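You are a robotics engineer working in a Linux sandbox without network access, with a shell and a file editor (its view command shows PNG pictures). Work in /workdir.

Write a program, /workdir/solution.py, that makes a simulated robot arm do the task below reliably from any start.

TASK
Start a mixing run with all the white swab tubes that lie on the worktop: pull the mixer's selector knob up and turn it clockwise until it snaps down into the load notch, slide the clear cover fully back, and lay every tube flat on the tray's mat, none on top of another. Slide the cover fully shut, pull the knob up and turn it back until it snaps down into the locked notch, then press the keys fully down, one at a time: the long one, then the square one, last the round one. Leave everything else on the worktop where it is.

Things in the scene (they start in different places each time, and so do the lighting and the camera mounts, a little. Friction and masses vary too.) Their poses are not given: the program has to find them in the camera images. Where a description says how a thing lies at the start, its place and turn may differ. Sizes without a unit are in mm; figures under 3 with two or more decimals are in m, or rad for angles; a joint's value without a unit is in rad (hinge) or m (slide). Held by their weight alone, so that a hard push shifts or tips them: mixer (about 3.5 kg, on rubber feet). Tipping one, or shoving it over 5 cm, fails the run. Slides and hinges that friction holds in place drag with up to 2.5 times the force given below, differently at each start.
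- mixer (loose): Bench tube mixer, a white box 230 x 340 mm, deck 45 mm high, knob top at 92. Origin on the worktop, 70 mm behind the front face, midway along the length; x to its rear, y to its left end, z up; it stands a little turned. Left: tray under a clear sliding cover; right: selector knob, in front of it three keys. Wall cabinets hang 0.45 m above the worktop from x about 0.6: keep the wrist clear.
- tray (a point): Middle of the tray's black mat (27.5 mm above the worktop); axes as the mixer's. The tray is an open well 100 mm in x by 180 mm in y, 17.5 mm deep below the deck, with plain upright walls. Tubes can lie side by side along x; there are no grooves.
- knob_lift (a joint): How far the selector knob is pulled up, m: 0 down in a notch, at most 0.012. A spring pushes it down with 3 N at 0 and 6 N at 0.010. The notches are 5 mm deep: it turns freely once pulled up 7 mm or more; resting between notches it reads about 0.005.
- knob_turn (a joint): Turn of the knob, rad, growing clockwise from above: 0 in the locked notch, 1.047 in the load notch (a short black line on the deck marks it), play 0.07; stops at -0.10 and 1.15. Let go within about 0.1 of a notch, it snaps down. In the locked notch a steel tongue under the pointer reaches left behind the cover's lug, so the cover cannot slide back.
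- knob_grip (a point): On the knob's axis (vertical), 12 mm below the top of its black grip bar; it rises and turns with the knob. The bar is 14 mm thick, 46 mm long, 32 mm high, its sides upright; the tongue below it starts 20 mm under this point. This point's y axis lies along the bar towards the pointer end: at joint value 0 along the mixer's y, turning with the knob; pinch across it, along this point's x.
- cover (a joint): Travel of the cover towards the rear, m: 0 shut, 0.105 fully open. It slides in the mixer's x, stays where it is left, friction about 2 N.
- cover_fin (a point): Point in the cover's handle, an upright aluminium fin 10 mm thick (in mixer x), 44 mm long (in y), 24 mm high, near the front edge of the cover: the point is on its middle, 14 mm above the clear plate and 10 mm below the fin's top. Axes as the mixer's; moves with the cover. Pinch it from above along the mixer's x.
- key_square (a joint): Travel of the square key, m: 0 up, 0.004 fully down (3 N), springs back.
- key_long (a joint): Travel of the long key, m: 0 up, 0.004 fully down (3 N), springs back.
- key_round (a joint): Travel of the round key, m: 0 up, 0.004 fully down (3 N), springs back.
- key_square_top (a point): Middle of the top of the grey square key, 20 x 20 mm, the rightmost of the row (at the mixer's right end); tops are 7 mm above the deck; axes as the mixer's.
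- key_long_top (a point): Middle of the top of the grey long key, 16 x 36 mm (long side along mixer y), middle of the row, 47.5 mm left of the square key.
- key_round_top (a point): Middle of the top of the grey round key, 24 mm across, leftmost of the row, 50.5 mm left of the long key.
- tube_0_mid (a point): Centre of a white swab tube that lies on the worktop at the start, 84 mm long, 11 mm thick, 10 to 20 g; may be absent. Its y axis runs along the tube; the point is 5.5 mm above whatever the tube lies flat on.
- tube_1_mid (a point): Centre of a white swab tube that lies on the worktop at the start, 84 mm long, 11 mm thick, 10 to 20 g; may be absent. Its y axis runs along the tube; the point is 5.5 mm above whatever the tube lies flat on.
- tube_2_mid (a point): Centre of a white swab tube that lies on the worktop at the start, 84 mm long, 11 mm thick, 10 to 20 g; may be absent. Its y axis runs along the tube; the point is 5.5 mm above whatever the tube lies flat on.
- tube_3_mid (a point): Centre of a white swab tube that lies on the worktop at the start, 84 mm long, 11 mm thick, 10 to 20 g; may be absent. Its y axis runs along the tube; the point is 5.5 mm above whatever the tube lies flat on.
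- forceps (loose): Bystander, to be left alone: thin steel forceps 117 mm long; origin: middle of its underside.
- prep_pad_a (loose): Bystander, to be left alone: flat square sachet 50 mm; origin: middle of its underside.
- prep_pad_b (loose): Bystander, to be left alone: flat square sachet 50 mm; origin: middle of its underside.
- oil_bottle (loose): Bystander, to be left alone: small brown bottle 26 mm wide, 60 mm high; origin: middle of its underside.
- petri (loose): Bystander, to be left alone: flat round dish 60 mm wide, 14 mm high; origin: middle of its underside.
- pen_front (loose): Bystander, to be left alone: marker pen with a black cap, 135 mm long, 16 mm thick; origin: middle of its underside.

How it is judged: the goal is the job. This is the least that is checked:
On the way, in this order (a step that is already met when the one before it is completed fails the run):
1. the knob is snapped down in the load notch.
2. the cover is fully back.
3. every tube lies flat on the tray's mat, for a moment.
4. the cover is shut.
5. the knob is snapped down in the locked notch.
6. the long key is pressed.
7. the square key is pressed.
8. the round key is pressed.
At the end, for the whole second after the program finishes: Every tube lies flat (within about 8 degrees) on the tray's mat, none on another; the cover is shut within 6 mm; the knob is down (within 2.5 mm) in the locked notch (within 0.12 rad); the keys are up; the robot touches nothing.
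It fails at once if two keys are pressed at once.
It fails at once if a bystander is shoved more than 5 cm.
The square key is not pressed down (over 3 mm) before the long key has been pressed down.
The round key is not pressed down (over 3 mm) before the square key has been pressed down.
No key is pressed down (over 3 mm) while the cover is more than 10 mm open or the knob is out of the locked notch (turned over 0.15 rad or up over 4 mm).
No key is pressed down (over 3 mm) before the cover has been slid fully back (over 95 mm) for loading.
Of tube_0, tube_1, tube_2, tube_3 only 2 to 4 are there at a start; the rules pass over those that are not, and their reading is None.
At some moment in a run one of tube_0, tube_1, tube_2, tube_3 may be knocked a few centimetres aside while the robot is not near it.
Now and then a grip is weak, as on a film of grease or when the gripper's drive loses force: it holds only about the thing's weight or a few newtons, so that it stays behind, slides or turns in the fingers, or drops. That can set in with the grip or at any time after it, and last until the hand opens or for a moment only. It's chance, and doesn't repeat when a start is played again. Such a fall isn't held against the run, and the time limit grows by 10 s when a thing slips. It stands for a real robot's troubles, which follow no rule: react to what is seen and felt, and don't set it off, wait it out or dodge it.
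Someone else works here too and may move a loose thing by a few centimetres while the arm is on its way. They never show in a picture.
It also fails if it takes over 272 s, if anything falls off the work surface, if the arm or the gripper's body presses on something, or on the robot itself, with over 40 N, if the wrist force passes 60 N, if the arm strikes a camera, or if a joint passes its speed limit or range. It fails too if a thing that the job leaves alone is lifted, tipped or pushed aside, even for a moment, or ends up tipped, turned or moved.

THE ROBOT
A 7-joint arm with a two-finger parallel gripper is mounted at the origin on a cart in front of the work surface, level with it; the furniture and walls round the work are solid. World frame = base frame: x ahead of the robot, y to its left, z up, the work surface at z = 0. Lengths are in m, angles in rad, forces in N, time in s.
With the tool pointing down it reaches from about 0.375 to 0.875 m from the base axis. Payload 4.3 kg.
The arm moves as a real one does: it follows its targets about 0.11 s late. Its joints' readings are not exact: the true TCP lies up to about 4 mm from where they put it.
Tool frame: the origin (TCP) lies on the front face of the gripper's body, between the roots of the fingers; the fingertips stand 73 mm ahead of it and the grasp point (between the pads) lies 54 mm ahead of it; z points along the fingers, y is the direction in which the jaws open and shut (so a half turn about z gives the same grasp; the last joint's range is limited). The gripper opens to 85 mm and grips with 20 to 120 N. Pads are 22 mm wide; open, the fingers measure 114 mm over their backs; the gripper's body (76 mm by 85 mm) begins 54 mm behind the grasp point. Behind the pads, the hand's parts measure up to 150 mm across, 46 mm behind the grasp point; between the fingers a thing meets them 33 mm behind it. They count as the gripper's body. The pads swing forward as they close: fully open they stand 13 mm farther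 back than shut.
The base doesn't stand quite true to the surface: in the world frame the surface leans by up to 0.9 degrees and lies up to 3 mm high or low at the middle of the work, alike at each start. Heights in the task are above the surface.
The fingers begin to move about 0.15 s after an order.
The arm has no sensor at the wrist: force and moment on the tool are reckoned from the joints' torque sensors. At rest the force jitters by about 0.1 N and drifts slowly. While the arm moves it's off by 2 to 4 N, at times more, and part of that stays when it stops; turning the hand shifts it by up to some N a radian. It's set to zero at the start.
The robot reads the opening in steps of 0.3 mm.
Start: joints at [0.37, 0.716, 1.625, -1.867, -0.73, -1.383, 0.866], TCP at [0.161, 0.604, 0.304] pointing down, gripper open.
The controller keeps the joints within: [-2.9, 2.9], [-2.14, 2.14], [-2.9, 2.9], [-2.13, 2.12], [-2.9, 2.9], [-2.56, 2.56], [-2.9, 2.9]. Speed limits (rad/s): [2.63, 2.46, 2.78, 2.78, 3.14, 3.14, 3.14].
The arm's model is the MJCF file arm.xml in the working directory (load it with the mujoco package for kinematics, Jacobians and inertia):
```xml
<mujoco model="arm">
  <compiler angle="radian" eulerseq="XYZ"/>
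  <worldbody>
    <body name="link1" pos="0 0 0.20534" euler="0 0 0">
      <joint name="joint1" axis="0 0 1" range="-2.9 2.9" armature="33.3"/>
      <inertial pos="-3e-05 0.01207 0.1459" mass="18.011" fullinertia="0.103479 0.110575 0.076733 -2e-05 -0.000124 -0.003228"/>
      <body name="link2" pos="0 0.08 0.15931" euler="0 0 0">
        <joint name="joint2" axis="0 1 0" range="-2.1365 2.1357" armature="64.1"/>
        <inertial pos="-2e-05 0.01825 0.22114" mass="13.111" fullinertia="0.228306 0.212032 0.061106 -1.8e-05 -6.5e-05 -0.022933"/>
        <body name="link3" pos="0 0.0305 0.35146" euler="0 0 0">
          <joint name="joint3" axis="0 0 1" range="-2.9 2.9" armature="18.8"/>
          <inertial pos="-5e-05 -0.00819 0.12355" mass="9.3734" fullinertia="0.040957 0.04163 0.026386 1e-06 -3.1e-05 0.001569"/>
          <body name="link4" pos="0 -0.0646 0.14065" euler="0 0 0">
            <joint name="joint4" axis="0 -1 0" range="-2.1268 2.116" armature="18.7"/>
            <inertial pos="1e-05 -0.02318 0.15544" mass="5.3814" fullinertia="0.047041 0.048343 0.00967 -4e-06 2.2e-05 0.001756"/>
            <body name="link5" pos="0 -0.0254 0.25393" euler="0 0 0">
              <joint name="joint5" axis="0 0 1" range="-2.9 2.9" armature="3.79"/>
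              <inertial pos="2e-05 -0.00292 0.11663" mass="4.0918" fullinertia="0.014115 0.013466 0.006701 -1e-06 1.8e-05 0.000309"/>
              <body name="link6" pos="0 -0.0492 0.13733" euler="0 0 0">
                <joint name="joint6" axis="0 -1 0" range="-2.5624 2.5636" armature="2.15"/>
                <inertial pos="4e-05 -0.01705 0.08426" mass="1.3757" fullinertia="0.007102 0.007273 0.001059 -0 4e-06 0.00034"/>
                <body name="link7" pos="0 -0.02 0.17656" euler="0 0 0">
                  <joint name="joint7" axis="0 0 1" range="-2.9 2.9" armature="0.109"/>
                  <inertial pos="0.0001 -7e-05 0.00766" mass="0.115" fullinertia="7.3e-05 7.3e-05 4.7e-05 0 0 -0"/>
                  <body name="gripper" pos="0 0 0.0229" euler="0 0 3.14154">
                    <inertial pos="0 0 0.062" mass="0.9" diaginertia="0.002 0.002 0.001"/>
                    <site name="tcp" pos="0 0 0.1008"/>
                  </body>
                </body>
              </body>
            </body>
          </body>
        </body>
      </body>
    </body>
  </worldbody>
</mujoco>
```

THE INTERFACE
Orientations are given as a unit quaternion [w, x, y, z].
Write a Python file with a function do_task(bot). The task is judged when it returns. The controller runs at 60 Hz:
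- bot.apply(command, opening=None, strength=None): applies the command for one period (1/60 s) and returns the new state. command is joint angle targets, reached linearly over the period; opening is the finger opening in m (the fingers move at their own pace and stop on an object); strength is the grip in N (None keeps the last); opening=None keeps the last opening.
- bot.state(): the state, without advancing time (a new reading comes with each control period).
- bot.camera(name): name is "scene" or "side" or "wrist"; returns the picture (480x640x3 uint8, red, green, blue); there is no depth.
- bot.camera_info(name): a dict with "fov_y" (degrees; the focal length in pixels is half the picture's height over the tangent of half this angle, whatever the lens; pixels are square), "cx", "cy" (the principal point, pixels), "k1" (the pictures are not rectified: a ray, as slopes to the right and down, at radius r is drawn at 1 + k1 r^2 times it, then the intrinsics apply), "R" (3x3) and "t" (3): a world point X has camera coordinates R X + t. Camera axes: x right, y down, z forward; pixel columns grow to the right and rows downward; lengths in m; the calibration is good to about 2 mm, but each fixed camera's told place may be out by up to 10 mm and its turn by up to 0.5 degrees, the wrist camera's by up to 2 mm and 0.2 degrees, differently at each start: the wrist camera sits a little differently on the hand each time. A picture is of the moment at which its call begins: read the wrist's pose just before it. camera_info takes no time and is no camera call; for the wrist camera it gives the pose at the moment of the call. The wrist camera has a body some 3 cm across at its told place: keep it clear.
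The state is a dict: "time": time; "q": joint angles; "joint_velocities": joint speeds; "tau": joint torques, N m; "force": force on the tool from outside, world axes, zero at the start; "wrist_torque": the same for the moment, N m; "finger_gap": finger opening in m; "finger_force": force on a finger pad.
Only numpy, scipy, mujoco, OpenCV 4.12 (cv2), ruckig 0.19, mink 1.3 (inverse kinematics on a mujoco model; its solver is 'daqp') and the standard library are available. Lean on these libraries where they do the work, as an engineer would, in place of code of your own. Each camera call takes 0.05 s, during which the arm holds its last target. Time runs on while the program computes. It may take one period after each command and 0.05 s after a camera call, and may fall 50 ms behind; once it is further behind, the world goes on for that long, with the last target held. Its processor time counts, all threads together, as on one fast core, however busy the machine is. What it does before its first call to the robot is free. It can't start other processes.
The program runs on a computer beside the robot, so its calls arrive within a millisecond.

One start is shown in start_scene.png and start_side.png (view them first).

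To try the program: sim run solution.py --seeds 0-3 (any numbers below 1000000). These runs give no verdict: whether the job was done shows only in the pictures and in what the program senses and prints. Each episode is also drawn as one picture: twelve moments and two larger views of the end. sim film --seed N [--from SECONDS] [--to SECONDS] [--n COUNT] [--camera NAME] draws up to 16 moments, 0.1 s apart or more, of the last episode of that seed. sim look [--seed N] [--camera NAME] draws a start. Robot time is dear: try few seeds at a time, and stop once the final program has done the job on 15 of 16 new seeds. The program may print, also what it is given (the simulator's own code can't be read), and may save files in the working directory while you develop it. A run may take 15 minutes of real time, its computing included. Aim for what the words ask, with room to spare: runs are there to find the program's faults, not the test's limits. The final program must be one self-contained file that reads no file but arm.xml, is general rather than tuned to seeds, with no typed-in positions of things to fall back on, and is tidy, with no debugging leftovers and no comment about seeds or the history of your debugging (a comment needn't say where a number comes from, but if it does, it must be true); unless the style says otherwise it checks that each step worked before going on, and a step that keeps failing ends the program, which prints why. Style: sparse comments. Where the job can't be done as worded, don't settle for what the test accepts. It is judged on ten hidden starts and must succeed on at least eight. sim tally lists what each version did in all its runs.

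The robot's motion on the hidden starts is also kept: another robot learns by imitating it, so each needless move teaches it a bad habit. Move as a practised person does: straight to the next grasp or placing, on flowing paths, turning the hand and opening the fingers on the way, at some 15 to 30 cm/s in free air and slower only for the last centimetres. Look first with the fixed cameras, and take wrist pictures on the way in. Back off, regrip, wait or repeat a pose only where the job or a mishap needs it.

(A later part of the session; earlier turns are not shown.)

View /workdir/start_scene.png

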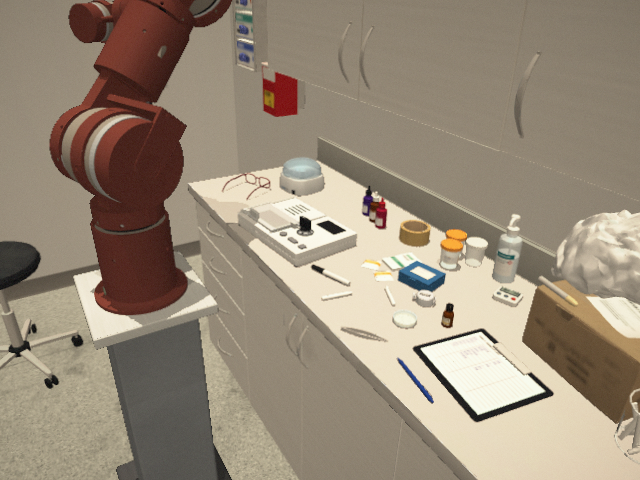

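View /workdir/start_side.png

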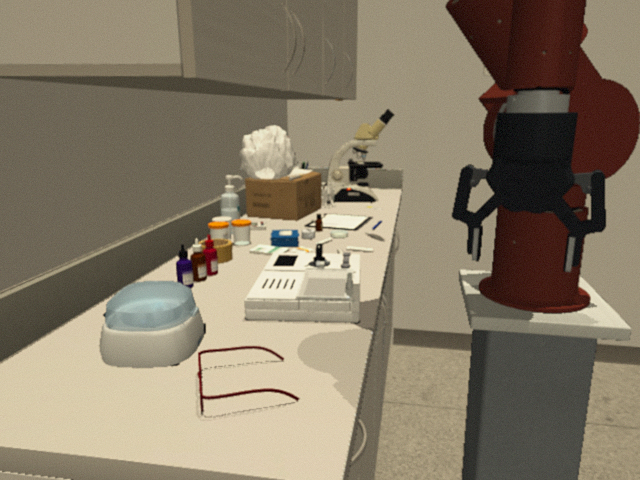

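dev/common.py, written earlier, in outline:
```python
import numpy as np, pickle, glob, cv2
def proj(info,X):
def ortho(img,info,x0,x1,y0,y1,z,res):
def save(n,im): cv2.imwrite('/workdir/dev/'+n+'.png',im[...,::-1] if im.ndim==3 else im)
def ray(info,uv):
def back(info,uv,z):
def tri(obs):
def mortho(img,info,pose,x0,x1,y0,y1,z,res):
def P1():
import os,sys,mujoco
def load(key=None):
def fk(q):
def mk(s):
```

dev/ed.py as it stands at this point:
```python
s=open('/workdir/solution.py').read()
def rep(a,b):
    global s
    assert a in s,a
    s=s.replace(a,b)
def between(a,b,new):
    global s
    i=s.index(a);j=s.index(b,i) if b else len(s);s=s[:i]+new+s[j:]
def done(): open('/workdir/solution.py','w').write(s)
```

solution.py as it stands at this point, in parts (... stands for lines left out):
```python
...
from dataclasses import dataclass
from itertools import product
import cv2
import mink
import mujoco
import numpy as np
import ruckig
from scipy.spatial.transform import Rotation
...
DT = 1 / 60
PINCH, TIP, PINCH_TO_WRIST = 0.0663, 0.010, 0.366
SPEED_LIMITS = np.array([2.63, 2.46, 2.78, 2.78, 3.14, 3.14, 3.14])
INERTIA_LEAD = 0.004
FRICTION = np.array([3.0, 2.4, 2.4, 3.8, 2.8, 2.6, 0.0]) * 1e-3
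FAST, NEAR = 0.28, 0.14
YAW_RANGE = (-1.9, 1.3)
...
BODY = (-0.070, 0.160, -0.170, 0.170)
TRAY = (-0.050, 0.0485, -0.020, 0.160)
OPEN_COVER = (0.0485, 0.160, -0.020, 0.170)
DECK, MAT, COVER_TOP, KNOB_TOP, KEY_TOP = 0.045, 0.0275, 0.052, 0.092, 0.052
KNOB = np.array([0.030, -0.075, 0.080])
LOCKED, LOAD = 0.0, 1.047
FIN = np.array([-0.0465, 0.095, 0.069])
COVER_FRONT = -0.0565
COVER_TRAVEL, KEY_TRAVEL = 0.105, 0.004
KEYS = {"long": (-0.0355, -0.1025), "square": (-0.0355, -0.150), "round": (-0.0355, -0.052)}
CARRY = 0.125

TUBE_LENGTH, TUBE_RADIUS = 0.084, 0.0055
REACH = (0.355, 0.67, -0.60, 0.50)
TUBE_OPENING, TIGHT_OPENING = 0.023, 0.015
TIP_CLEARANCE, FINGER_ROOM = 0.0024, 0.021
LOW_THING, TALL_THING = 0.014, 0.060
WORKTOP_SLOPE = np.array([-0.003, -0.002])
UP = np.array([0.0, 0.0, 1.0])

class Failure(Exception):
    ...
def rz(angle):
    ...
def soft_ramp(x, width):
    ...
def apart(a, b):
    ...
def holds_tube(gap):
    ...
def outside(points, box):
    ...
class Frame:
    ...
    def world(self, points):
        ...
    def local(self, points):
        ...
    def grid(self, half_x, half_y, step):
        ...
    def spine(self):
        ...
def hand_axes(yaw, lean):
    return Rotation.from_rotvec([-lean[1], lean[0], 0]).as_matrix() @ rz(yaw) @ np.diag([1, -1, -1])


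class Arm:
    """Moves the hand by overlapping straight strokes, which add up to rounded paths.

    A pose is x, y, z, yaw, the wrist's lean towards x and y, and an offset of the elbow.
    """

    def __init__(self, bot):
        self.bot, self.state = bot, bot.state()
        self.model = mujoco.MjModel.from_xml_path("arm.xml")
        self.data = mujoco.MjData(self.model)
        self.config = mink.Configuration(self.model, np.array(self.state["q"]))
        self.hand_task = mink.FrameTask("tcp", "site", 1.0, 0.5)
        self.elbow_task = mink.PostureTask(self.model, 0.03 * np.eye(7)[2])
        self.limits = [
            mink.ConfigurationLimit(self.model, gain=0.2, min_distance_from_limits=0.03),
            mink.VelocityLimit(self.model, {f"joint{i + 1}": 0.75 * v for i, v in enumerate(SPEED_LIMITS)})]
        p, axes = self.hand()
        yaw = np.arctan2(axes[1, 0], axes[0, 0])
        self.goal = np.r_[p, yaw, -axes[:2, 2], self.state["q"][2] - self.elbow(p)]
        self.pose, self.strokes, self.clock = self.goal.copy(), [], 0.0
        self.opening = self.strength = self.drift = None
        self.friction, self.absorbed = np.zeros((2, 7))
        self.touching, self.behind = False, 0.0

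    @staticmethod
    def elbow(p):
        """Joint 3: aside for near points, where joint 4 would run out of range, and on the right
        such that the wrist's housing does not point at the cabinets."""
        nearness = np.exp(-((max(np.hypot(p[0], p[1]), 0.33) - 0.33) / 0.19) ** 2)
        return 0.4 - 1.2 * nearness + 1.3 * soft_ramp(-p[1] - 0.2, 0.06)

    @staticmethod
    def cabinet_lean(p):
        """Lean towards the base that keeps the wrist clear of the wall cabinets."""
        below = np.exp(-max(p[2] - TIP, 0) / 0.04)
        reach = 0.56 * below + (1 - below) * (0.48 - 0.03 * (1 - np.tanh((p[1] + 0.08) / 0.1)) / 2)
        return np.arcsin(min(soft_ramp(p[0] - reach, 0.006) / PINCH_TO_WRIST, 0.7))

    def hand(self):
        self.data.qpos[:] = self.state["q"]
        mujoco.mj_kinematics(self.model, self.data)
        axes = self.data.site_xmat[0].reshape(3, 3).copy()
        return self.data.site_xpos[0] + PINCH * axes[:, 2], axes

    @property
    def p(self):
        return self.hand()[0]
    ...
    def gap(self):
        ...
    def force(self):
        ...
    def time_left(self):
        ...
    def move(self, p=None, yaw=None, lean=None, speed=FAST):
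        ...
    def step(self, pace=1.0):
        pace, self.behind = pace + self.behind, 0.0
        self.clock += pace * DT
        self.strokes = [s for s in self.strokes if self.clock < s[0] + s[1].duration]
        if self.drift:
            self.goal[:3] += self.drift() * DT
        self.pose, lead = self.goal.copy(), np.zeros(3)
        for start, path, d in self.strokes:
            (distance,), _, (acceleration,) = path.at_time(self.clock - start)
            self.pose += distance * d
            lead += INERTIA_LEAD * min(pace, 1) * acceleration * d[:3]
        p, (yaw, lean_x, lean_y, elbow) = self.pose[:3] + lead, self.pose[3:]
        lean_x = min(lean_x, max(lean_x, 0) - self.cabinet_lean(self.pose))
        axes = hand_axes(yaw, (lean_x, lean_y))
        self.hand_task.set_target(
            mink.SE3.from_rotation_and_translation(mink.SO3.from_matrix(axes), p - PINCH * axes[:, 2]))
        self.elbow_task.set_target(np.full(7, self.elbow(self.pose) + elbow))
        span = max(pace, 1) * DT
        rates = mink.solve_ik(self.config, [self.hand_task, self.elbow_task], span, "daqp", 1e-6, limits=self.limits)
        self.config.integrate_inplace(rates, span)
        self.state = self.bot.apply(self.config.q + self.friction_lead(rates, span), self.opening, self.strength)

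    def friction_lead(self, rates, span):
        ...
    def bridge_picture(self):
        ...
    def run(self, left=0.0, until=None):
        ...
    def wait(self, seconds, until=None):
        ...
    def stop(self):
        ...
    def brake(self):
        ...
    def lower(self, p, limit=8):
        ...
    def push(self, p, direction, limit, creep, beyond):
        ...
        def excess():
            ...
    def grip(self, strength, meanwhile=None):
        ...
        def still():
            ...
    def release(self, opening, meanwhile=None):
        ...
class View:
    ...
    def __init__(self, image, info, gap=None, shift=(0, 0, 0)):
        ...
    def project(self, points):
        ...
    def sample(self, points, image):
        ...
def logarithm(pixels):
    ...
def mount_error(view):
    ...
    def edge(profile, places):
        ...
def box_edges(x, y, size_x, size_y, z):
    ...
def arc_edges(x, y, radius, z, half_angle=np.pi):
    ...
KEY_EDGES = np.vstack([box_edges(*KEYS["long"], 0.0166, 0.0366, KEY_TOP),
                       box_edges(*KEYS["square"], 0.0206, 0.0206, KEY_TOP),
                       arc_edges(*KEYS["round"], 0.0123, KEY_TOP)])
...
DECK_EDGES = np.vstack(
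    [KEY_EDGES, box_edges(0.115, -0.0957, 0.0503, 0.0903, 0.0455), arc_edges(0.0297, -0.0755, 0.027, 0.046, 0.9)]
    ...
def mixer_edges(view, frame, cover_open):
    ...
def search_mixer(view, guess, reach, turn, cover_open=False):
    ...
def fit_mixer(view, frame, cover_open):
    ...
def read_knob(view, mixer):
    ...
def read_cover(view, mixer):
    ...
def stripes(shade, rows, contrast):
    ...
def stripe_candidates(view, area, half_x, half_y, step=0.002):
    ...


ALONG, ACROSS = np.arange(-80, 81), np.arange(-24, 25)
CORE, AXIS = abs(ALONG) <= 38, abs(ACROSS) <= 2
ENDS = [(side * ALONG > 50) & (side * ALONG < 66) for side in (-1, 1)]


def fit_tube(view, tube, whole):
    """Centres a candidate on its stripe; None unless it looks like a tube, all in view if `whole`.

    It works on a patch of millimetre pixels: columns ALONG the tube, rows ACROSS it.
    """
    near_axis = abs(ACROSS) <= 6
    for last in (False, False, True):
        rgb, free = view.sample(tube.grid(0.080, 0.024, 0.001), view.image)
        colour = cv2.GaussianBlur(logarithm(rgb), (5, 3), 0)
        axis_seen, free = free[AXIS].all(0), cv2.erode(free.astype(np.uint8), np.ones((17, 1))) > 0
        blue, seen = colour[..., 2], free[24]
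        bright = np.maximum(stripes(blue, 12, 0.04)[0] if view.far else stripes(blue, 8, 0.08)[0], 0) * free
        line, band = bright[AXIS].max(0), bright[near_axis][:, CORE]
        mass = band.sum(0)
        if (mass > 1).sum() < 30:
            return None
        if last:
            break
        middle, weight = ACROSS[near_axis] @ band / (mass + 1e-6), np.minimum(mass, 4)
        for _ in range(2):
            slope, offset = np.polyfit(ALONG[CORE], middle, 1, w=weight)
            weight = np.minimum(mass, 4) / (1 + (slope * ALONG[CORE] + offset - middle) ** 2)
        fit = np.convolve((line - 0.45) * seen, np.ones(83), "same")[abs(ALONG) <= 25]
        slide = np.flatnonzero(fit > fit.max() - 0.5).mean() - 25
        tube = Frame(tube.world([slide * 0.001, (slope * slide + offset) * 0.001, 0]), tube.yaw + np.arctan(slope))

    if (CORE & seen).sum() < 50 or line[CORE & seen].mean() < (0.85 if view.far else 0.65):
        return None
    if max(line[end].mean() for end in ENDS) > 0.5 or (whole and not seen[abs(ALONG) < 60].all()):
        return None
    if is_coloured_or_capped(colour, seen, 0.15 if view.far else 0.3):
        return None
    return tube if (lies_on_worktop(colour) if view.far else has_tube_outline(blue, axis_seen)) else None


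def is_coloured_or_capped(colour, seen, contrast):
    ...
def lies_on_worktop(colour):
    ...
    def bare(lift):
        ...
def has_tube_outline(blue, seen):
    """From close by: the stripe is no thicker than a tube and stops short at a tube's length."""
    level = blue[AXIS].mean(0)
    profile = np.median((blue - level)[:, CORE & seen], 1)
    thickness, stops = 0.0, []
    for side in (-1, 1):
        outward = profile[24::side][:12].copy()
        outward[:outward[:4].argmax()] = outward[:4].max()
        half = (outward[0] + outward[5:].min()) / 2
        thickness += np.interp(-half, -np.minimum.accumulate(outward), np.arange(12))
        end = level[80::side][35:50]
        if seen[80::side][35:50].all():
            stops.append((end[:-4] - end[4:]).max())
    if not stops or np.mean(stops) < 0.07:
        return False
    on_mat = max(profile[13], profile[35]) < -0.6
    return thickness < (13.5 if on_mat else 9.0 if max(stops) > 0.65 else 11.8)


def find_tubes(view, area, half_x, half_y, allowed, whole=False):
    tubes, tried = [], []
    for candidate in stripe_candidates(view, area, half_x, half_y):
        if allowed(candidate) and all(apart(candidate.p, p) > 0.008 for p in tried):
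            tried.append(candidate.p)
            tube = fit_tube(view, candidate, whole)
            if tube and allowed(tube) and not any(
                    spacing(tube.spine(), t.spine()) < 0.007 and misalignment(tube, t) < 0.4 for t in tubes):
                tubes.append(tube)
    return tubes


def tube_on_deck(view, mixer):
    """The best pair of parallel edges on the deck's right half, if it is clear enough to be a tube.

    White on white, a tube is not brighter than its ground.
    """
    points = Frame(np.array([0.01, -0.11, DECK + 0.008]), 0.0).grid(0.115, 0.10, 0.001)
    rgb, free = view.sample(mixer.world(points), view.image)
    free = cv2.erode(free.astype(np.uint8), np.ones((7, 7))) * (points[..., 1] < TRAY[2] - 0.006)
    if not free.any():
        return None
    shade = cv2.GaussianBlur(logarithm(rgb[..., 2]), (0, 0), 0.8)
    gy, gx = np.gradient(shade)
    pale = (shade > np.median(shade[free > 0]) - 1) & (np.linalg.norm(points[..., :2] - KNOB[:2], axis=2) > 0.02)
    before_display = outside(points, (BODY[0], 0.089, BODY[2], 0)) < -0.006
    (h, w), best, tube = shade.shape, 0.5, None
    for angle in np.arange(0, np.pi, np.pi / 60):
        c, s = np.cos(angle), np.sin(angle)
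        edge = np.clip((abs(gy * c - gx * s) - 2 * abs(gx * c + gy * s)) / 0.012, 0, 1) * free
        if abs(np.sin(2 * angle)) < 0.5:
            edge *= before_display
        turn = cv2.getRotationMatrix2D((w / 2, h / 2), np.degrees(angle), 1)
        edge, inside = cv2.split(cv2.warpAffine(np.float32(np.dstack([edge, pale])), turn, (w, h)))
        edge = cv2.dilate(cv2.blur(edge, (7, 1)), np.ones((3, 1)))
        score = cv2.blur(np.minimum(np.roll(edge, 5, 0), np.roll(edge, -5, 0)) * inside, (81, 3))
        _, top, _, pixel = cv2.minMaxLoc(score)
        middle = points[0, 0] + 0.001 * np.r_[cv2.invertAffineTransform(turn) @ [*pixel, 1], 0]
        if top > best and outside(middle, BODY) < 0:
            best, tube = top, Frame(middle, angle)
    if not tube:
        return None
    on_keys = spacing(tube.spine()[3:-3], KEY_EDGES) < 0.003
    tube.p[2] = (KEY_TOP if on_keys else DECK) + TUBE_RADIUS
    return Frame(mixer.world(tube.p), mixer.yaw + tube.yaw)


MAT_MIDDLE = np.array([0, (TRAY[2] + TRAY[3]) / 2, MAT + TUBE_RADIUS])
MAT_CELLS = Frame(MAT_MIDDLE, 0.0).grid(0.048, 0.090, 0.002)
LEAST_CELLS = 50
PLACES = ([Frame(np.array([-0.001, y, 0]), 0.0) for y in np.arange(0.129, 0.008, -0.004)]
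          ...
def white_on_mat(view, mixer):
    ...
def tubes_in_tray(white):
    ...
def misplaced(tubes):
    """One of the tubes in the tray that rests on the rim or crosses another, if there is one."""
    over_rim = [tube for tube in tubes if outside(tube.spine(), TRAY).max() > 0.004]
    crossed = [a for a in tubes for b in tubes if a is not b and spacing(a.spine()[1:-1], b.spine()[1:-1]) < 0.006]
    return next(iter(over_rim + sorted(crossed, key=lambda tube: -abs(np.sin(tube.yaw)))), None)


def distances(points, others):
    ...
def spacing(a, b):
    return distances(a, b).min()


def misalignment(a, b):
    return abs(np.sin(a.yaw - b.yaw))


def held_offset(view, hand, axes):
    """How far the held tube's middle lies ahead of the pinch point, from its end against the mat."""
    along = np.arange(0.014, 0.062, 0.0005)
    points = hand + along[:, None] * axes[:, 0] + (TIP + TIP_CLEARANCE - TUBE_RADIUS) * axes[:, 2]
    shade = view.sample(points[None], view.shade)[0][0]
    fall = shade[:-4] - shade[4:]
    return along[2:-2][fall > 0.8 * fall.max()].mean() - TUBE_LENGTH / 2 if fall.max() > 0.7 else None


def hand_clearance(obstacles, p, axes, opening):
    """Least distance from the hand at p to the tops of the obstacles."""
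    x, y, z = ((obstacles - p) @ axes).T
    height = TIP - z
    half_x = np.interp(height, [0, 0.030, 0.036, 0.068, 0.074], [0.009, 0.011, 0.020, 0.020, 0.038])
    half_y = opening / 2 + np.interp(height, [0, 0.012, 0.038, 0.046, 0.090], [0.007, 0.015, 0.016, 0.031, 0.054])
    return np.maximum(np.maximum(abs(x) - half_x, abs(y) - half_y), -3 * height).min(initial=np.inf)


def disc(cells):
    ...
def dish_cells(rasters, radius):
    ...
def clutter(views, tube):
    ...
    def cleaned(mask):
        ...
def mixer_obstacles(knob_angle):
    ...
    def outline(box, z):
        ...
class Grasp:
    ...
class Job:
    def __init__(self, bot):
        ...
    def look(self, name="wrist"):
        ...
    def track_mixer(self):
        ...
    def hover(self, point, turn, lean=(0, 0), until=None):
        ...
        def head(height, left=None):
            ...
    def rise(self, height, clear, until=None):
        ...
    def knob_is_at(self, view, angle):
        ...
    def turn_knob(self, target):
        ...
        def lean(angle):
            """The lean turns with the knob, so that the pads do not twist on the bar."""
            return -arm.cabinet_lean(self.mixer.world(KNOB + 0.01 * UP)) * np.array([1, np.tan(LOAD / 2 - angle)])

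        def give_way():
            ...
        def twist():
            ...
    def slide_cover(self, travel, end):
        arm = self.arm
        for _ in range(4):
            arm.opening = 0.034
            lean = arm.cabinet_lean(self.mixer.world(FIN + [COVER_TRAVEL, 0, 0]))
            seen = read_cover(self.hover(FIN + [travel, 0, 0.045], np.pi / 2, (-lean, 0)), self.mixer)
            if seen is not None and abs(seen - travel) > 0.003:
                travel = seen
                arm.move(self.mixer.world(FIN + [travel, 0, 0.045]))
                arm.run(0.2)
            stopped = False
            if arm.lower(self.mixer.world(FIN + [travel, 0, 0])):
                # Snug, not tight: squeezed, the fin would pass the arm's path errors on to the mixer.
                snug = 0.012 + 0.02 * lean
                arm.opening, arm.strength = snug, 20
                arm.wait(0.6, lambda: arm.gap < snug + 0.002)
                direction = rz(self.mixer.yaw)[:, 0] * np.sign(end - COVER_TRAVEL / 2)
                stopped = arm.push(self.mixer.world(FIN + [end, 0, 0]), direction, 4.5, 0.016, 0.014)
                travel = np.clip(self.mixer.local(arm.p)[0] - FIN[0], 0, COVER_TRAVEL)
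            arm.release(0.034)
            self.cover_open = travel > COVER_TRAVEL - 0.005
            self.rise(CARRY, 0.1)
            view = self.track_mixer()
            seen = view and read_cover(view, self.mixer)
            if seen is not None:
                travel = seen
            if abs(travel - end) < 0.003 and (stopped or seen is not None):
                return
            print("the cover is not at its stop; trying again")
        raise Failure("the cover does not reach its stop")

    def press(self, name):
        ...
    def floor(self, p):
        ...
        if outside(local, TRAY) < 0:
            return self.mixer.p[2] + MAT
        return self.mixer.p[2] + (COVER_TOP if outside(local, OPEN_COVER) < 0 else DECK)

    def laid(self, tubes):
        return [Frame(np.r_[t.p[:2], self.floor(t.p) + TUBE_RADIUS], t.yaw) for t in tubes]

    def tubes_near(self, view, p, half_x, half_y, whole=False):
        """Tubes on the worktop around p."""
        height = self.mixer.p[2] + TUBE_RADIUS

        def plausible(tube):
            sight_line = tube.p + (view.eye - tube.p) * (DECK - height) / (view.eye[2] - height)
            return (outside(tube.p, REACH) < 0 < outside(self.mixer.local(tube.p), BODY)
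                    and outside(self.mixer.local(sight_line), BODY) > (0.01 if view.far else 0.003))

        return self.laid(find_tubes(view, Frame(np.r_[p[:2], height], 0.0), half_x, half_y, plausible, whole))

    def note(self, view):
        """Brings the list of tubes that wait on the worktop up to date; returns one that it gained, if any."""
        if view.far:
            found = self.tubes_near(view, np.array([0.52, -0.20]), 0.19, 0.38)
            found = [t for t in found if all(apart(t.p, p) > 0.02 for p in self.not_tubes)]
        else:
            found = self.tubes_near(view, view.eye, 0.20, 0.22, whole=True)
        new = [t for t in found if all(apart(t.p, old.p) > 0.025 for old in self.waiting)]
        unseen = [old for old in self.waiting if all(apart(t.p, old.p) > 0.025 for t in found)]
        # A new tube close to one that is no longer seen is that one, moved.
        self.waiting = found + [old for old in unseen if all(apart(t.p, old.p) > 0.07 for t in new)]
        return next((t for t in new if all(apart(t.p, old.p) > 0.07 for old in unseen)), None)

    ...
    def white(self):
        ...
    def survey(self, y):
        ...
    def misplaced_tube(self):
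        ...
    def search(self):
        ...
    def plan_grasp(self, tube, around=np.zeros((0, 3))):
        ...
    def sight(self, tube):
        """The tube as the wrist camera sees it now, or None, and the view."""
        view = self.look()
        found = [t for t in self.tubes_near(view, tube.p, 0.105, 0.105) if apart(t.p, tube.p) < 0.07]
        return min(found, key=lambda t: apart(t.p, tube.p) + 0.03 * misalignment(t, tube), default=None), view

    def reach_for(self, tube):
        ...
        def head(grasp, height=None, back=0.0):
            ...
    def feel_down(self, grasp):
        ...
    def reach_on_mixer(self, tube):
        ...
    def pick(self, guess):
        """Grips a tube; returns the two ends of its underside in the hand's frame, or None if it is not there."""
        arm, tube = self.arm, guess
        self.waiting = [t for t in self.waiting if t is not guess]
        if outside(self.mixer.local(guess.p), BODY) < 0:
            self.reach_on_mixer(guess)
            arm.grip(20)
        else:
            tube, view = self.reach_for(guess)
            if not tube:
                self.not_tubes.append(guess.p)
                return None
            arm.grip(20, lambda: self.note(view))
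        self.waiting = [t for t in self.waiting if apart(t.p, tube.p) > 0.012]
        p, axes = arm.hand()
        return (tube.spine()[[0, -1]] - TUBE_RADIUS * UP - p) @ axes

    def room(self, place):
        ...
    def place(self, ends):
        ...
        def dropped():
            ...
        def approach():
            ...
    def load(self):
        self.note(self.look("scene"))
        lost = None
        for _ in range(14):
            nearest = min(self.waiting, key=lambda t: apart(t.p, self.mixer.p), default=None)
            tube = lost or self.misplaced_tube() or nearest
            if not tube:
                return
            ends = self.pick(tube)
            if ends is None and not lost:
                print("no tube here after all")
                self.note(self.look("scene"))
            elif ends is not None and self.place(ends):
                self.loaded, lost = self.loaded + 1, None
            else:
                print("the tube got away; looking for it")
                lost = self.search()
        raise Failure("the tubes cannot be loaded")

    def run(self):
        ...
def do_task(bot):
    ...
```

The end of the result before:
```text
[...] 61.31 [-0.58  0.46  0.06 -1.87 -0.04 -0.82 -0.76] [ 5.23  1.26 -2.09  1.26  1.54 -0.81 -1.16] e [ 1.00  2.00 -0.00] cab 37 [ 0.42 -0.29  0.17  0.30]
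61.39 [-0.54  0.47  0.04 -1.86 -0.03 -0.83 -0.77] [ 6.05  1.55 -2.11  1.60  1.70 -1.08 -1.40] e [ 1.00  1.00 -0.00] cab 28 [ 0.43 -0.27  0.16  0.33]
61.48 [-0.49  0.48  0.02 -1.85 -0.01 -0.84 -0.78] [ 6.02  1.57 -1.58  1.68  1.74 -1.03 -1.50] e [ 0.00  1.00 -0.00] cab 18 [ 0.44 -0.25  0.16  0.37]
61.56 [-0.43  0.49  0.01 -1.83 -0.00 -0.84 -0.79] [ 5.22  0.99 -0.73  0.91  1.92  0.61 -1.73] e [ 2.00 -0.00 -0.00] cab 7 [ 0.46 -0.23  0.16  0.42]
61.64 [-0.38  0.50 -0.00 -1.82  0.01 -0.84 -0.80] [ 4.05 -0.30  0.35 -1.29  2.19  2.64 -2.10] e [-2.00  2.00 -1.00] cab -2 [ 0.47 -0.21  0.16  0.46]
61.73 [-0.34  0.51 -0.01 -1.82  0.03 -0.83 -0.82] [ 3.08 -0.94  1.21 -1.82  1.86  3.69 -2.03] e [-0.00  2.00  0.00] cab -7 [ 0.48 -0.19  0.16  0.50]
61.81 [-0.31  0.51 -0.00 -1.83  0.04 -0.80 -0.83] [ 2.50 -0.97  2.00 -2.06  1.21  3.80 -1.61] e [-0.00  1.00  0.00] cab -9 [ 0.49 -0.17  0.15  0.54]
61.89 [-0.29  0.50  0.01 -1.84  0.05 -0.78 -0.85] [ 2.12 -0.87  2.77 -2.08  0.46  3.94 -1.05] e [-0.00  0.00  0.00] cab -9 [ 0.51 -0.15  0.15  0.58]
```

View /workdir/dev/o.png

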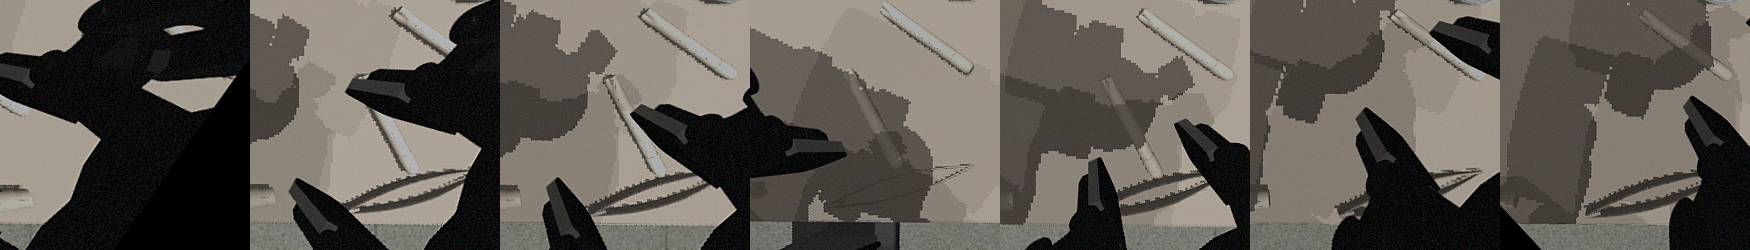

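```bash
cd /workdir/dev && cat cl.py; cat > nl.py <<'E'
from common import *
import solution as X
from solution import *
np.set_printoptions(suppress=True,linewidth=220,precision=2)
os.chdir('/workdir')
class B:
    def __init__(s): s.q=np.array([0,.5,0,-1.9,0,-.7,0.])
    def state(s): return dict(q=s.q,finger_gap=0,force=np.zeros(3))
    def apply(s,q,*a): s.q=q;return s.state()
orig=Arm.cabinet_lean;Arm.cabinet_lean=staticmethod(lambda p:0.)
a=Arm(B())
def cl(p,l):
    a.goal=np.r_[p,0,-l,0,0]
    for _ in range(45):a.step()
    return clearance(a.config.q)
Z=(.013,.025,.04,.06,.08,.1,.125,.15,.17,.2)
for y in (.25,.05,-.1,-.2,-.3,-.4,-.5):
  print('y',y)
  for x in (.48,.52,.56,.6,.64):
    r=[]
    for z in Z:
        lo,hi=0,.75
        if cl([x,y,z],0)>.015: r.append(0);continue
        for _ in range(6):
            m=(lo+hi)/2
            if cl([x,y,z],m)>.015:hi=m
            else:lo=m
        r.append(hi)
    print(' ',x,np.array(r),'now',np.array([orig([x,y,z]) for z in Z]))
E
python nl.py
```

```text
from common import *
import solution as X
os.chdir('..')
class B:
    q=np.array([0.37,0.716,1.625,-1.867,-0.73,-1.383,0.866])
    def state(s):return dict(q=s.q,time=0,force=np.zeros(3),finger_gap=0)
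    def apply(s,q,o,t):s.q=q;return s.state()
a=X.Arm(B())
for y in(.3,.1,-.1,-.3,-.48):
  for x in(.37,.45,.5,.55,.6,.66):
    r=[]
    for z in(.2,.125,.08,.04,.013):
        a.move([x,y,z],0);a.run();a.wait(.2);r.append('%3d'%(clearance(a.bot.q)*1e3)+('!' if np.linalg.norm(a.p-a.goal[:3])>.001 else ' '))
    print(y,x,*r,a.bot.q.round(2),round(a.cabinet_lean(a.goal),2))
print(clearance(load(1)[0][-1][2]['q']),fk(load(1)[0][-1][2]['q'])[0])
y 0.25
  0.48 [0 0 0 0 0 0 0 0 0 0] now [0.   0.   0.   0.   0.   0.   0.01 0.01 0.01 0.01]
  0.52 [0.   0.   0.   0.   0.   0.   0.04 0.06 0.06 0.06] now [0.   0.   0.01 0.05 0.07 0.09 0.1  0.1  0.11 0.11]
  0.56 [0.   0.01 0.05 0.06 0.07 0.08 0.13 0.15 0.16 0.16] now [0.02 0.07 0.12 0.16 0.18 0.2  0.21 0.21 0.22 0.22]
  0.6 [0.06 0.11 0.13 0.15 0.16 0.18 0.22 0.25 0.26 0.27] now [0.13 0.18 0.23 0.27 0.29 0.31 0.32 0.33 0.33 0.33]
  0.64 [0.13 0.19 0.21 0.23 0.26 0.27 0.29 0.33 0.35 0.38] now [0.24 0.29 0.34 0.38 0.41 0.43 0.44 0.45 0.45 0.45]
y 0.05
  0.48 [0 0 0 0 0 0 0 0 0 0] now [0.   0.   0.   0.   0.   0.   0.01 0.01 0.01 0.01]
  0.52 [0.   0.   0.   0.   0.   0.   0.05 0.07 0.08 0.08] now [0.   0.   0.02 0.05 0.08 0.09 0.1  0.11 0.11 0.11]
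  0.56 [0.   0.01 0.06 0.08 0.09 0.09 0.15 0.18 0.19 0.19] now [0.02 0.07 0.12 0.16 0.19 0.2  0.21 0.22 0.22 0.22]
  0.6 [0.06 0.12 0.15 0.19 0.2  0.2  0.25 0.28 0.29 0.29] now [0.13 0.18 0.23 0.27 0.3  0.32 0.33 0.33 0.34 0.34]
  0.64 [0.12 0.2  0.23 0.26 0.28 0.3  0.32 0.36 0.39 0.4 ] now [0.24 0.29 0.34 0.39 0.42 0.43 0.44 0.45 0.45 0.46]
y -0.1
  0.48 [0.   0.   0.   0.   0.   0.   0.02 0.05 0.05 0.04] now [0.   0.   0.   0.   0.01 0.02 0.04 0.04 0.05 0.05]
  0.52 [0.   0.   0.   0.   0.01 0.01 0.08 0.11 0.12 0.12] now [0.   0.   0.03 0.08 0.11 0.13 0.14 0.15 0.15 0.16]
  0.56 [0.   0.01 0.06 0.08 0.09 0.09 0.14 0.18 0.19 0.19] now [0.02 0.08 0.14 0.19 0.22 0.24 0.26 0.26 0.27 0.27]
  0.6 [0.07 0.12 0.16 0.19 0.21 0.21 0.25 0.28 0.29 0.29] now [0.13 0.19 0.25 0.3  0.34 0.36 0.37 0.38 0.38 0.38]
  0.64 [0.15 0.2  0.25 0.28 0.3  0.32 0.33 0.39 0.41 0.41] now [0.24 0.31 0.37 0.42 0.46 0.48 0.49 0.5  0.5  0.51]
y -0.2
  0.48 [0.   0.   0.   0.   0.   0.   0.05 0.07 0.08 0.08] now [0.   0.   0.   0.01 0.03 0.05 0.06 0.07 0.07 0.07]
  0.52 [0.   0.   0.   0.02 0.04 0.05 0.12 0.15 0.16 0.16] now [0.   0.   0.05 0.1  0.13 0.15 0.17 0.18 0.18 0.18]
  0.56 [0.   0.01 0.05 0.09 0.11 0.12 0.19 0.23 0.26 0.27] now [0.03 0.09 0.16 0.21 0.25 0.27 0.28 0.29 0.29 0.3 ]
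  0.6 [0.08 0.12 0.15 0.19 0.2  0.2  0.26 0.32 0.35 0.36] now [0.13 0.2  0.27 0.32 0.36 0.38 0.4  0.41 0.41 0.41]
  0.64 [0.18 0.2  0.26 0.29 0.32 0.32 0.33 0.39 0.43 0.47] now [0.24 0.32 0.38 0.44 0.48 0.5  0.52 0.53 0.53 0.53]
y -0.3
  0.48 [0.   0.   0.   0.   0.   0.   0.04 0.08 0.09 0.09] now [0.   0.   0.   0.01 0.03 0.05 0.06 0.07 0.08 0.08]
  0.52 [0.   0.   0.   0.01 0.04 0.05 0.13 0.18 0.19 0.2 ] now [0.   0.01 0.05 0.1  0.14 0.16 0.17 0.18 0.19 0.19]
  0.56 [0.   0.01 0.07 0.11 0.13 0.14 0.22 0.28 0.29 0.3 ] now [0.03 0.09 0.16 0.22 0.25 0.27 0.29 0.29 0.3  0.3 ]
  0.6 [0.07 0.12 0.15 0.2  0.22 0.25 0.3  0.38 0.41 0.43] now [0.13 0.2  0.27 0.33 0.36 0.39 0.4  0.41 0.42 0.42]
  0.64 [0.18 0.2  0.25 0.28 0.32 0.34 0.39 0.48 0.55 0.6 ] now [0.24 0.32 0.39 0.45 0.48 0.51 0.53 0.53 0.54 0.54]
y -0.4
  0.48 [0.   0.   0.   0.   0.   0.   0.04 0.08 0.08 0.09] now [0.   0.   0.   0.01 0.03 0.05 0.07 0.07 0.08 0.08]
  0.52 [0.   0.   0.   0.02 0.05 0.06 0.14 0.19 0.2  0.21] now [0.   0.01 0.05 0.11 0.14 0.16 0.18 0.18 0.19 0.19]
  0.56 [0.   0.04 0.09 0.13 0.15 0.16 0.25 0.29 0.32 0.33] now [0.03 0.09 0.16 0.22 0.25 0.27 0.29 0.3  0.3  0.3 ]
  0.6 [0.06 0.14 0.19 0.23 0.26 0.28 0.34 0.41 0.45 0.46] now [0.13 0.2  0.27 0.33 0.37 0.39 0.4  0.41 0.42 0.42]
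  0.64 [0.16 0.22 0.27 0.33 0.36 0.39 0.43 0.53 0.57 0.61] now [0.24 0.32 0.39 0.45 0.49 0.51 0.53 0.54 0.54 0.54]
y -0.5
  0.48 [0.   0.   0.   0.   0.   0.   0.05 0.08 0.09 0.11] now [0.   0.   0.   0.01 0.03 0.05 0.07 0.07 0.08 0.08]
  0.52 [0.   0.   0.01 0.05 0.07 0.08 0.15 0.2  0.21 0.21] now [0.   0.01 0.05 0.11 0.14 0.16 0.18 0.18 0.19 0.19]
  0.56 [0.   0.08 0.13 0.16 0.19 0.19 0.27 0.32 0.33 0.34] now [0.03 0.09 0.16 0.22 0.25 0.27 0.29 0.3  0.3  0.3 ]
  0.6 [0.11 0.18 0.22 0.27 0.29 0.3  0.36 0.42 0.45 0.46] now [0.13 0.2  0.27 0.33 0.37 0.39 0.4  0.41 0.42 0.42]
  0.64 [0.19 0.27 0.33 0.38 0.41 0.43 0.47 0.54 0.57 0.6 ] now [0.24 0.32 0.39 0.45 0.49 0.51 0.53 0.54 0.54 0.54]
```

```bash
cd /workdir/dev && cat > gal2.py <<'E'
from common import *
import solution as X
from solution import *
T=[]
for key in sys.argv[1:]:
  L,S=load(key)
  for s in S[2:]:
    if s['cam']!='wrist' or not('sight' in s['where'] or 'search' in s['where']):continue
    j=X.Job.__new__(X.Job);j.mixer=X.Frame(*s['mixer']);v=mk(s)
    for t in j.tubes_near(v,v.eye,.2,.22):
        rgb,fr=v.sample(t.grid(.08,.024,.001),v.image);c=cv2.GaussianBlur(logarithm(rgb),(5,3),0);b=c[...,2];cols=CORE&fr[16:33].all(0);lev=b[AXIS].mean(0)
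        lift=[np.median((lev-b[24+r])[cols]) for r in(-20,-14,14,20)]
        hue=c[...,2]-c[...,0];hl=[np.median((hue[AXIS].mean(0)-hue[24+r])[cols]) for r in(-17,17)]
        im=cv2.resize(np.clip(rgb*1.3,0,255).astype(np.uint8),(240,72));cv2.putText(im,'%s %.0f '%(key[:4],s['s']['time'])+' '.join('%d'%(100*x) for x in lift)+' | '+' '.join('%d'%(100*x) for x in hl),(0,10),0,.4,(255,0,0));T.append(im)
T+=[T[0]*0]*(-len(T)%8);save('o',np.vstack([np.hstack(T[i:i+8]) for i in range(0,len(T),8)]))
E
python gal2.py 4871453 4866846 4805386 4775157 4749319 4844018 4819787 4804404 4760730 e1; cat > lo.py <<'E'
from common import *
import itertools
for key in sys.argv[1:]:
  L,S=load(key);r=[]
  for k,g in itertools.groupby(L,lambda l:l[3].endswith('lower')):
    if k:
        g=list(g);p=g[-1][2]['pose'][:3];P=np.array([fk(l[2]['q'])[0]-p for l in g]);a=np.hypot(P[:,0],P[:,1]);m=P[:,2]>.012
        r.append('%s%.1f'%(g[0][3].split('/')[-2][0],1e3*(a-.25*np.maximum(P[:,2]-.025,0))[m].max()))
  print(key,*r)
E
python lo.py 4871453 4866846 4805386 4775157 4749319 4844018 4819787 4804404 4760730 e1
```

View /workdir/dev/o.png

```text
4871453 t14.0 s3.9 r3.8 p7.0 r4.1 p4.5 r6.0 p5.2 r1.8 p4.7 r2.9
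4866846 t14.7 s4.9 r7.4 p1.8 r5.3 p1.4 p7.5 r2.9 p6.5 r1.1 p5.9 s1.3 s1.7 s0.9 s1.3
4805386 t13.6 s7.3 r3.5 p1.5 r5.5 p1.5 r3.7 p1.0 s2.0 t15.0
4775157 t11.7 s3.3 r1.6 p5.4 r12.7
4749319 t13.4 s7.6 r4.3 p1.5 r2.5 p1.7 r4.1 p1.5 s1.8 t15.8
4844018 t13.2 s5.2 r8.3 p8.2 r6.2 p6.1 r9.5 p3.9 r2.9 p5.6 s1.4 t14.1
4819787 t12.9 s6.0 r4.0 p2.9 r5.7 p7.1 s1.2 t16.0
4804404 t11.9 s4.8 r3.6 p10.0 r2.4 p8.5 r4.2 p6.5 r1.2 p4.8 s2.0 s1.9 t10.8
4760730 t16.0 s6.5 r3.7 p6.3 r2.7 p4.7 s1.9 t16.6
e1 t14.5 s5.9 r1.7 p4.8 r2.5 r3.3
```

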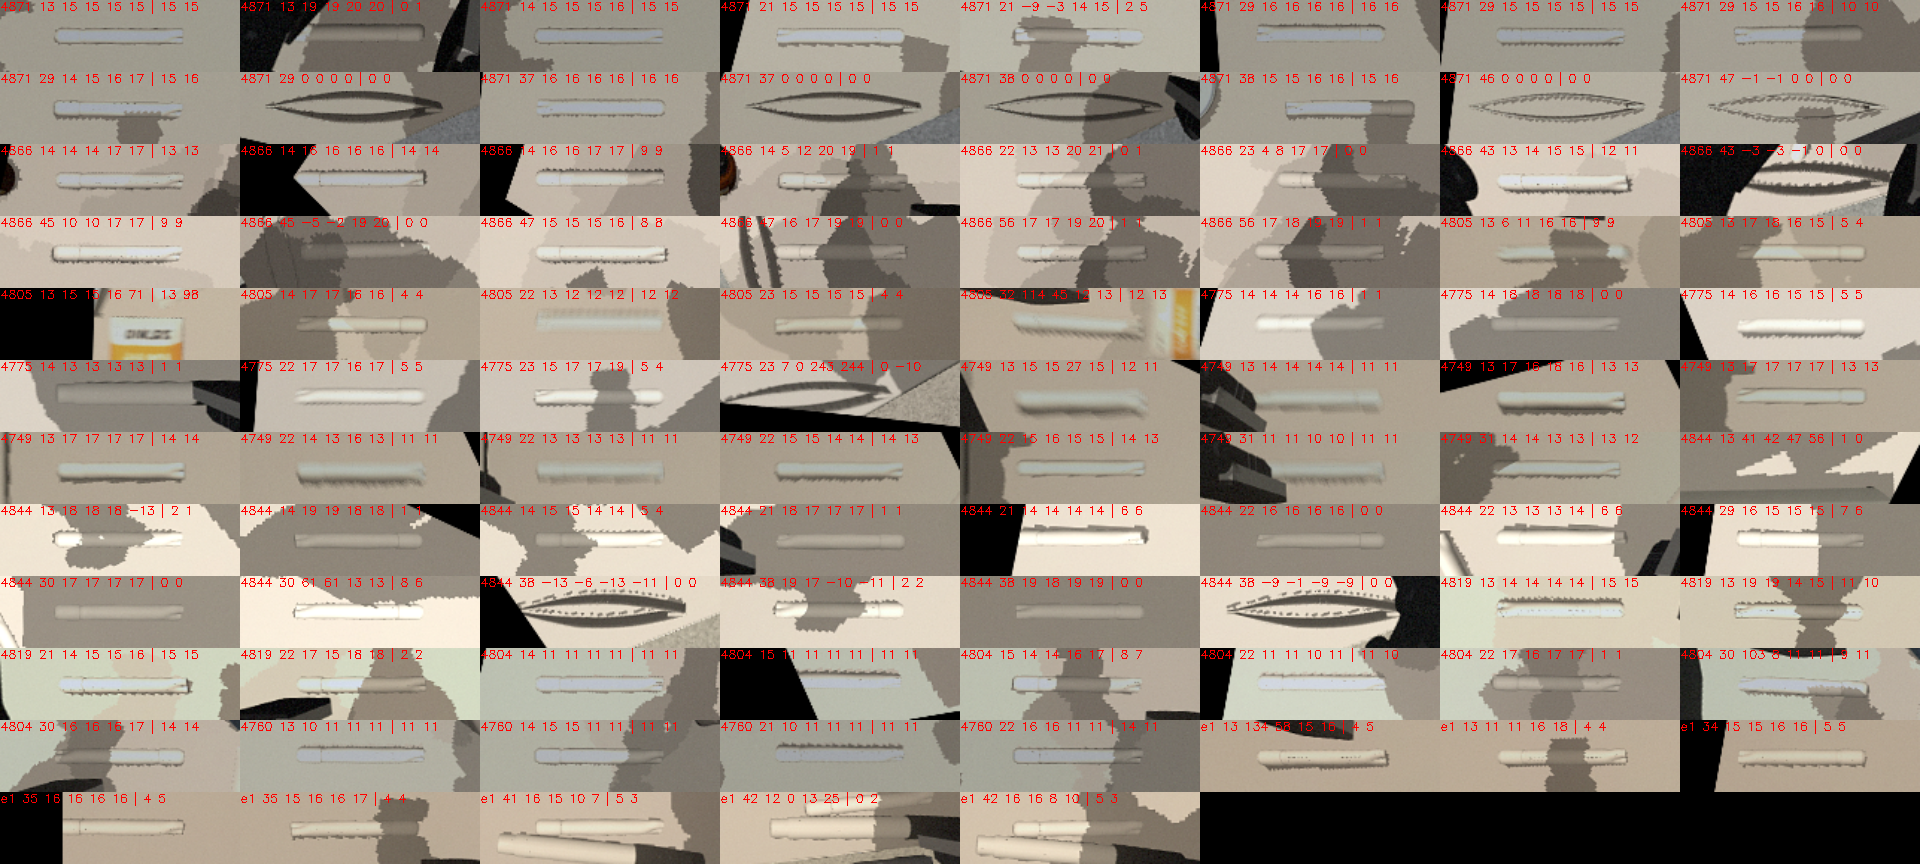

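```bash
cd /workdir/dev && cat > e8.py <<'E'
from ed import *
between("    @staticmethod\n    def cabinet_lean","    def hand(self):",'''    @staticmethod
    def cabinet_lean(p, wish=0.0):
        """How much more than `wish` the wrist must lean towards the base to clear the wall cabinets.

        It changes evenly with height, as the joints would lag behind a sharp bend.
        """
        reach = np.array([0.54, 0.48 - 0.03 * (1 - np.tanh((p[1] + 0.08) / 0.1)) / 2])
        leans = soft_ramp(np.arcsin(np.clip((p[0] - reach) / PINCH_TO_WRIST, -0.7, 0.7)) - wish, 0.016)
        return np.interp(p[2], [TIP, CARRY], leans)

''')
rep("        lean_x = min(lean_x, max(lean_x, 0) - self.cabinet_lean(self.pose))\n        axes = hand_axes(yaw, (lean_x, lean_y))\n",
    "        axes = hand_axes(yaw, (lean_x - self.cabinet_lean(self.pose, -lean_x), lean_y))\n")
rep("return -arm.cabinet_lean(self.mixer.world(KNOB + 0.01 * UP))","return -arm.cabinet_lean(self.mixer.world(KNOB + 0.03 * UP))")
rep("lean = arm.cabinet_lean(self.mixer.world(FIN + [COVER_TRAVEL, 0, 0]))","lean = arm.cabinet_lean(self.mixer.world(FIN + [COVER_TRAVEL, 0, 0.02]))")
rep("REACH = (0.355, 0.67,","REACH = (0.355, 0.64,")
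rep("TUBE_LENGTH, TUBE_RADIUS = 0.084, 0.0055","TUBE_LENGTH, TUBE_RADIUS, MOST_TUBES = 0.084, 0.0055, 4")
rep("def fit_tube(view, tube, whole):","def fit_tube(view, tube):")
rep("None unless it looks like a tube, all in view if `whole`.","None unless it looks like a tube.")
rep(" or (whole and not seen[abs(ALONG) < 60].all()):",":")
rep("allowed, whole=False):","allowed):");rep("fit_tube(view, candidate, whole)","fit_tube(view, candidate)")
rep("half_x, half_y, whole=False):","half_x, half_y):");rep("plausible, whole))","plausible))")
rep("found = self.tubes_near(view, view.eye, 0.20, 0.22, whole=True)","found = [t for t in self.tubes_near(view, view.eye, 0.20, 0.22) if in_full_view(view, t)]")
rep("def tube_on_deck(",'''def in_full_view(view, tube):
    """True if the picture also shows what lies beyond the tube's ends."""
    return view.sample(tube.grid(0.060, 0.008, 0.004), view.shade)[1].all()


def tube_on_deck(''')
rep('''"""From close by: the stripe is no thicker than a tube and stops short at a tube's length."""''','''"""From close by: the stripe is a little brighter than the worktop and as thick and long as a tube."""''')
rep("""    thickness, stops = 0.0, []
""","""    if sum(0.08 < -profile[24 + row] < 0.27 for row in (-20, -14, 14, 20)) < 2:
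        return False
    thickness, stops = 0.0, []
""")
between("    if not stops or np.mean(stops)","def find_tubes","""    return bool(stops) and np.mean(stops) > 0.07 and thickness < (9.0 if max(stops) > 0.65 else 11.8)


""")
rep("""        found = [t for t in self.tubes_near(view, tube.p, 0.105, 0.105) if apart(t.p, tube.p) < 0.07]
""","""        found = [t for t in self.tubes_near(view, tube.p, 0.105, 0.105)
                 if same_tube(t, tube, 0.018) or (apart(t.p, tube.p) < 0.07 and in_full_view(view, t))]
""")
rep("""            if tube and allowed(tube) and not any(
                    spacing(tube.spine(), t.spine()) < 0.007 and misalignment(tube, t) < 0.4 for t in tubes):""","""            if tube and allowed(tube) and not any(same_tube(tube, t, 0.007) for t in tubes):""")
rep("def held_offset(",'''def same_tube(a, b, tolerance):
    """True if two sightings agree; their place along the tube is much less sure than across it."""
    along, across, _ = abs(b.local(a.p))
    return along < 0.03 and across < tolerance and misalignment(a, b) < 0.4


def held_offset(''')
rep("self.waiting = [t for t in self.waiting if apart(t.p, tube.p) > 0.012]","self.waiting = [t for t in self.waiting if not same_tube(t, tube, 0.008)]")
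rep("max() > 0.004]\n    crossed","max() > -0.0005]\n    crossed")
rep("""            tube = lost or self.misplaced_tube() or nearest
""","""            tube = lost or self.misplaced_tube() or (self.loaded < MOST_TUBES and nearest)
""")
between("def held_offset(","def hand_clearance(",'''def held_offset(view, hand, axes):
    """How far the held tube's middle lies ahead of the pinch point, from where its outline ends."""
    along, across = np.arange(0.010, 0.080, 0.001), np.arange(-8, 9) * 0.001
    points = (hand + along[:, None, None] * axes[:, 0] + across[:, None] * axes[:, 1]
              + (TIP + TIP_CLEARANCE - TUBE_RADIUS) * axes[:, 2])
    shade = cv2.blur(view.sample(points, view.shade)[0], (1, 3))
    edge = np.clip(abs(shade[:, 2:] - shade[:, :-2]) / 0.12, 0, 1)
    outline = np.minimum(edge[:, 1:5].max(1), edge[:, 10:14].max(1))
    return along[np.cumsum(outline - 0.6).argmax()] - TUBE_LENGTH / 2


''')
done()
E
cat > ho.py <<'E'
from common import *
import solution as X
for key in sys.argv[1:]:
  L,S=load(key);r=[]
  for a,b,c in zip(S,S[1:],S[2:]):
    if 'place' in b['where'] and 'hover' in b['where'] and c['cam']=='scene' and X.holds_tube(b['s']['finger_gap']):
        f=lambda s:(lambda x:'--' if x is None else '%.0f'%(1e3*x))(X.held_offset(mk(s),*fk(s['s']['q'])))
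        r.append(f(b)+('(%s)'%f(a) if 'hover' in a['where'] else ''))
  print(key,*r)
E
K="4871453 4866846 4805386 4775157 4749319 4844018 4819787 4804404 4760730 e3 f1 4757494 o4702155"; python ho.py $K; python e8.py && echo && python ho.py $K
```

```text
4871453 0(--) 1(--) 2(--) -0(--)
4866846 -1(-2) --(--) -19 3(--) 2(--)
4805386 2(2) -12(-12) 3(3)
4775157 4(3)
4749319 1(1) -1(-1) -3(-3)
4844018 -12(5) 1(1) 1(--) 2(--)
4819787 2(7) 3(3)
4804404 3(3) 3(--) -1(5) -0
4760730 1(12) 2(2)
e3 -2 -2
f1 -9 -24
4757494 1(1) 3(2) -1(7) 1(-1)
o4702155 1(--) 2(7) 2(--) 2(--)

4871453 15(1) 22(2) 20(3) 22(-0)
4866846 18(7) 22(36) 13 18(33) 17(5)
4805386 3(3) -10(-12) 3(4)
4775157 5(28)
4749319 2(2) -0(-0) -3(-2)
4844018 10(27) 12(9) 15(1) 17(1)
4819787 7(20) 6(6)
4804404 17(9) 4(4) -0(16) 1
4760730 6(37) 3(23)
e3 19 19
f1 -9 -17
4757494 1(19) 17(17) -1(26) 2(1)
o4702155 3(-31) 6(37) 3(-31) 6(-31)
```

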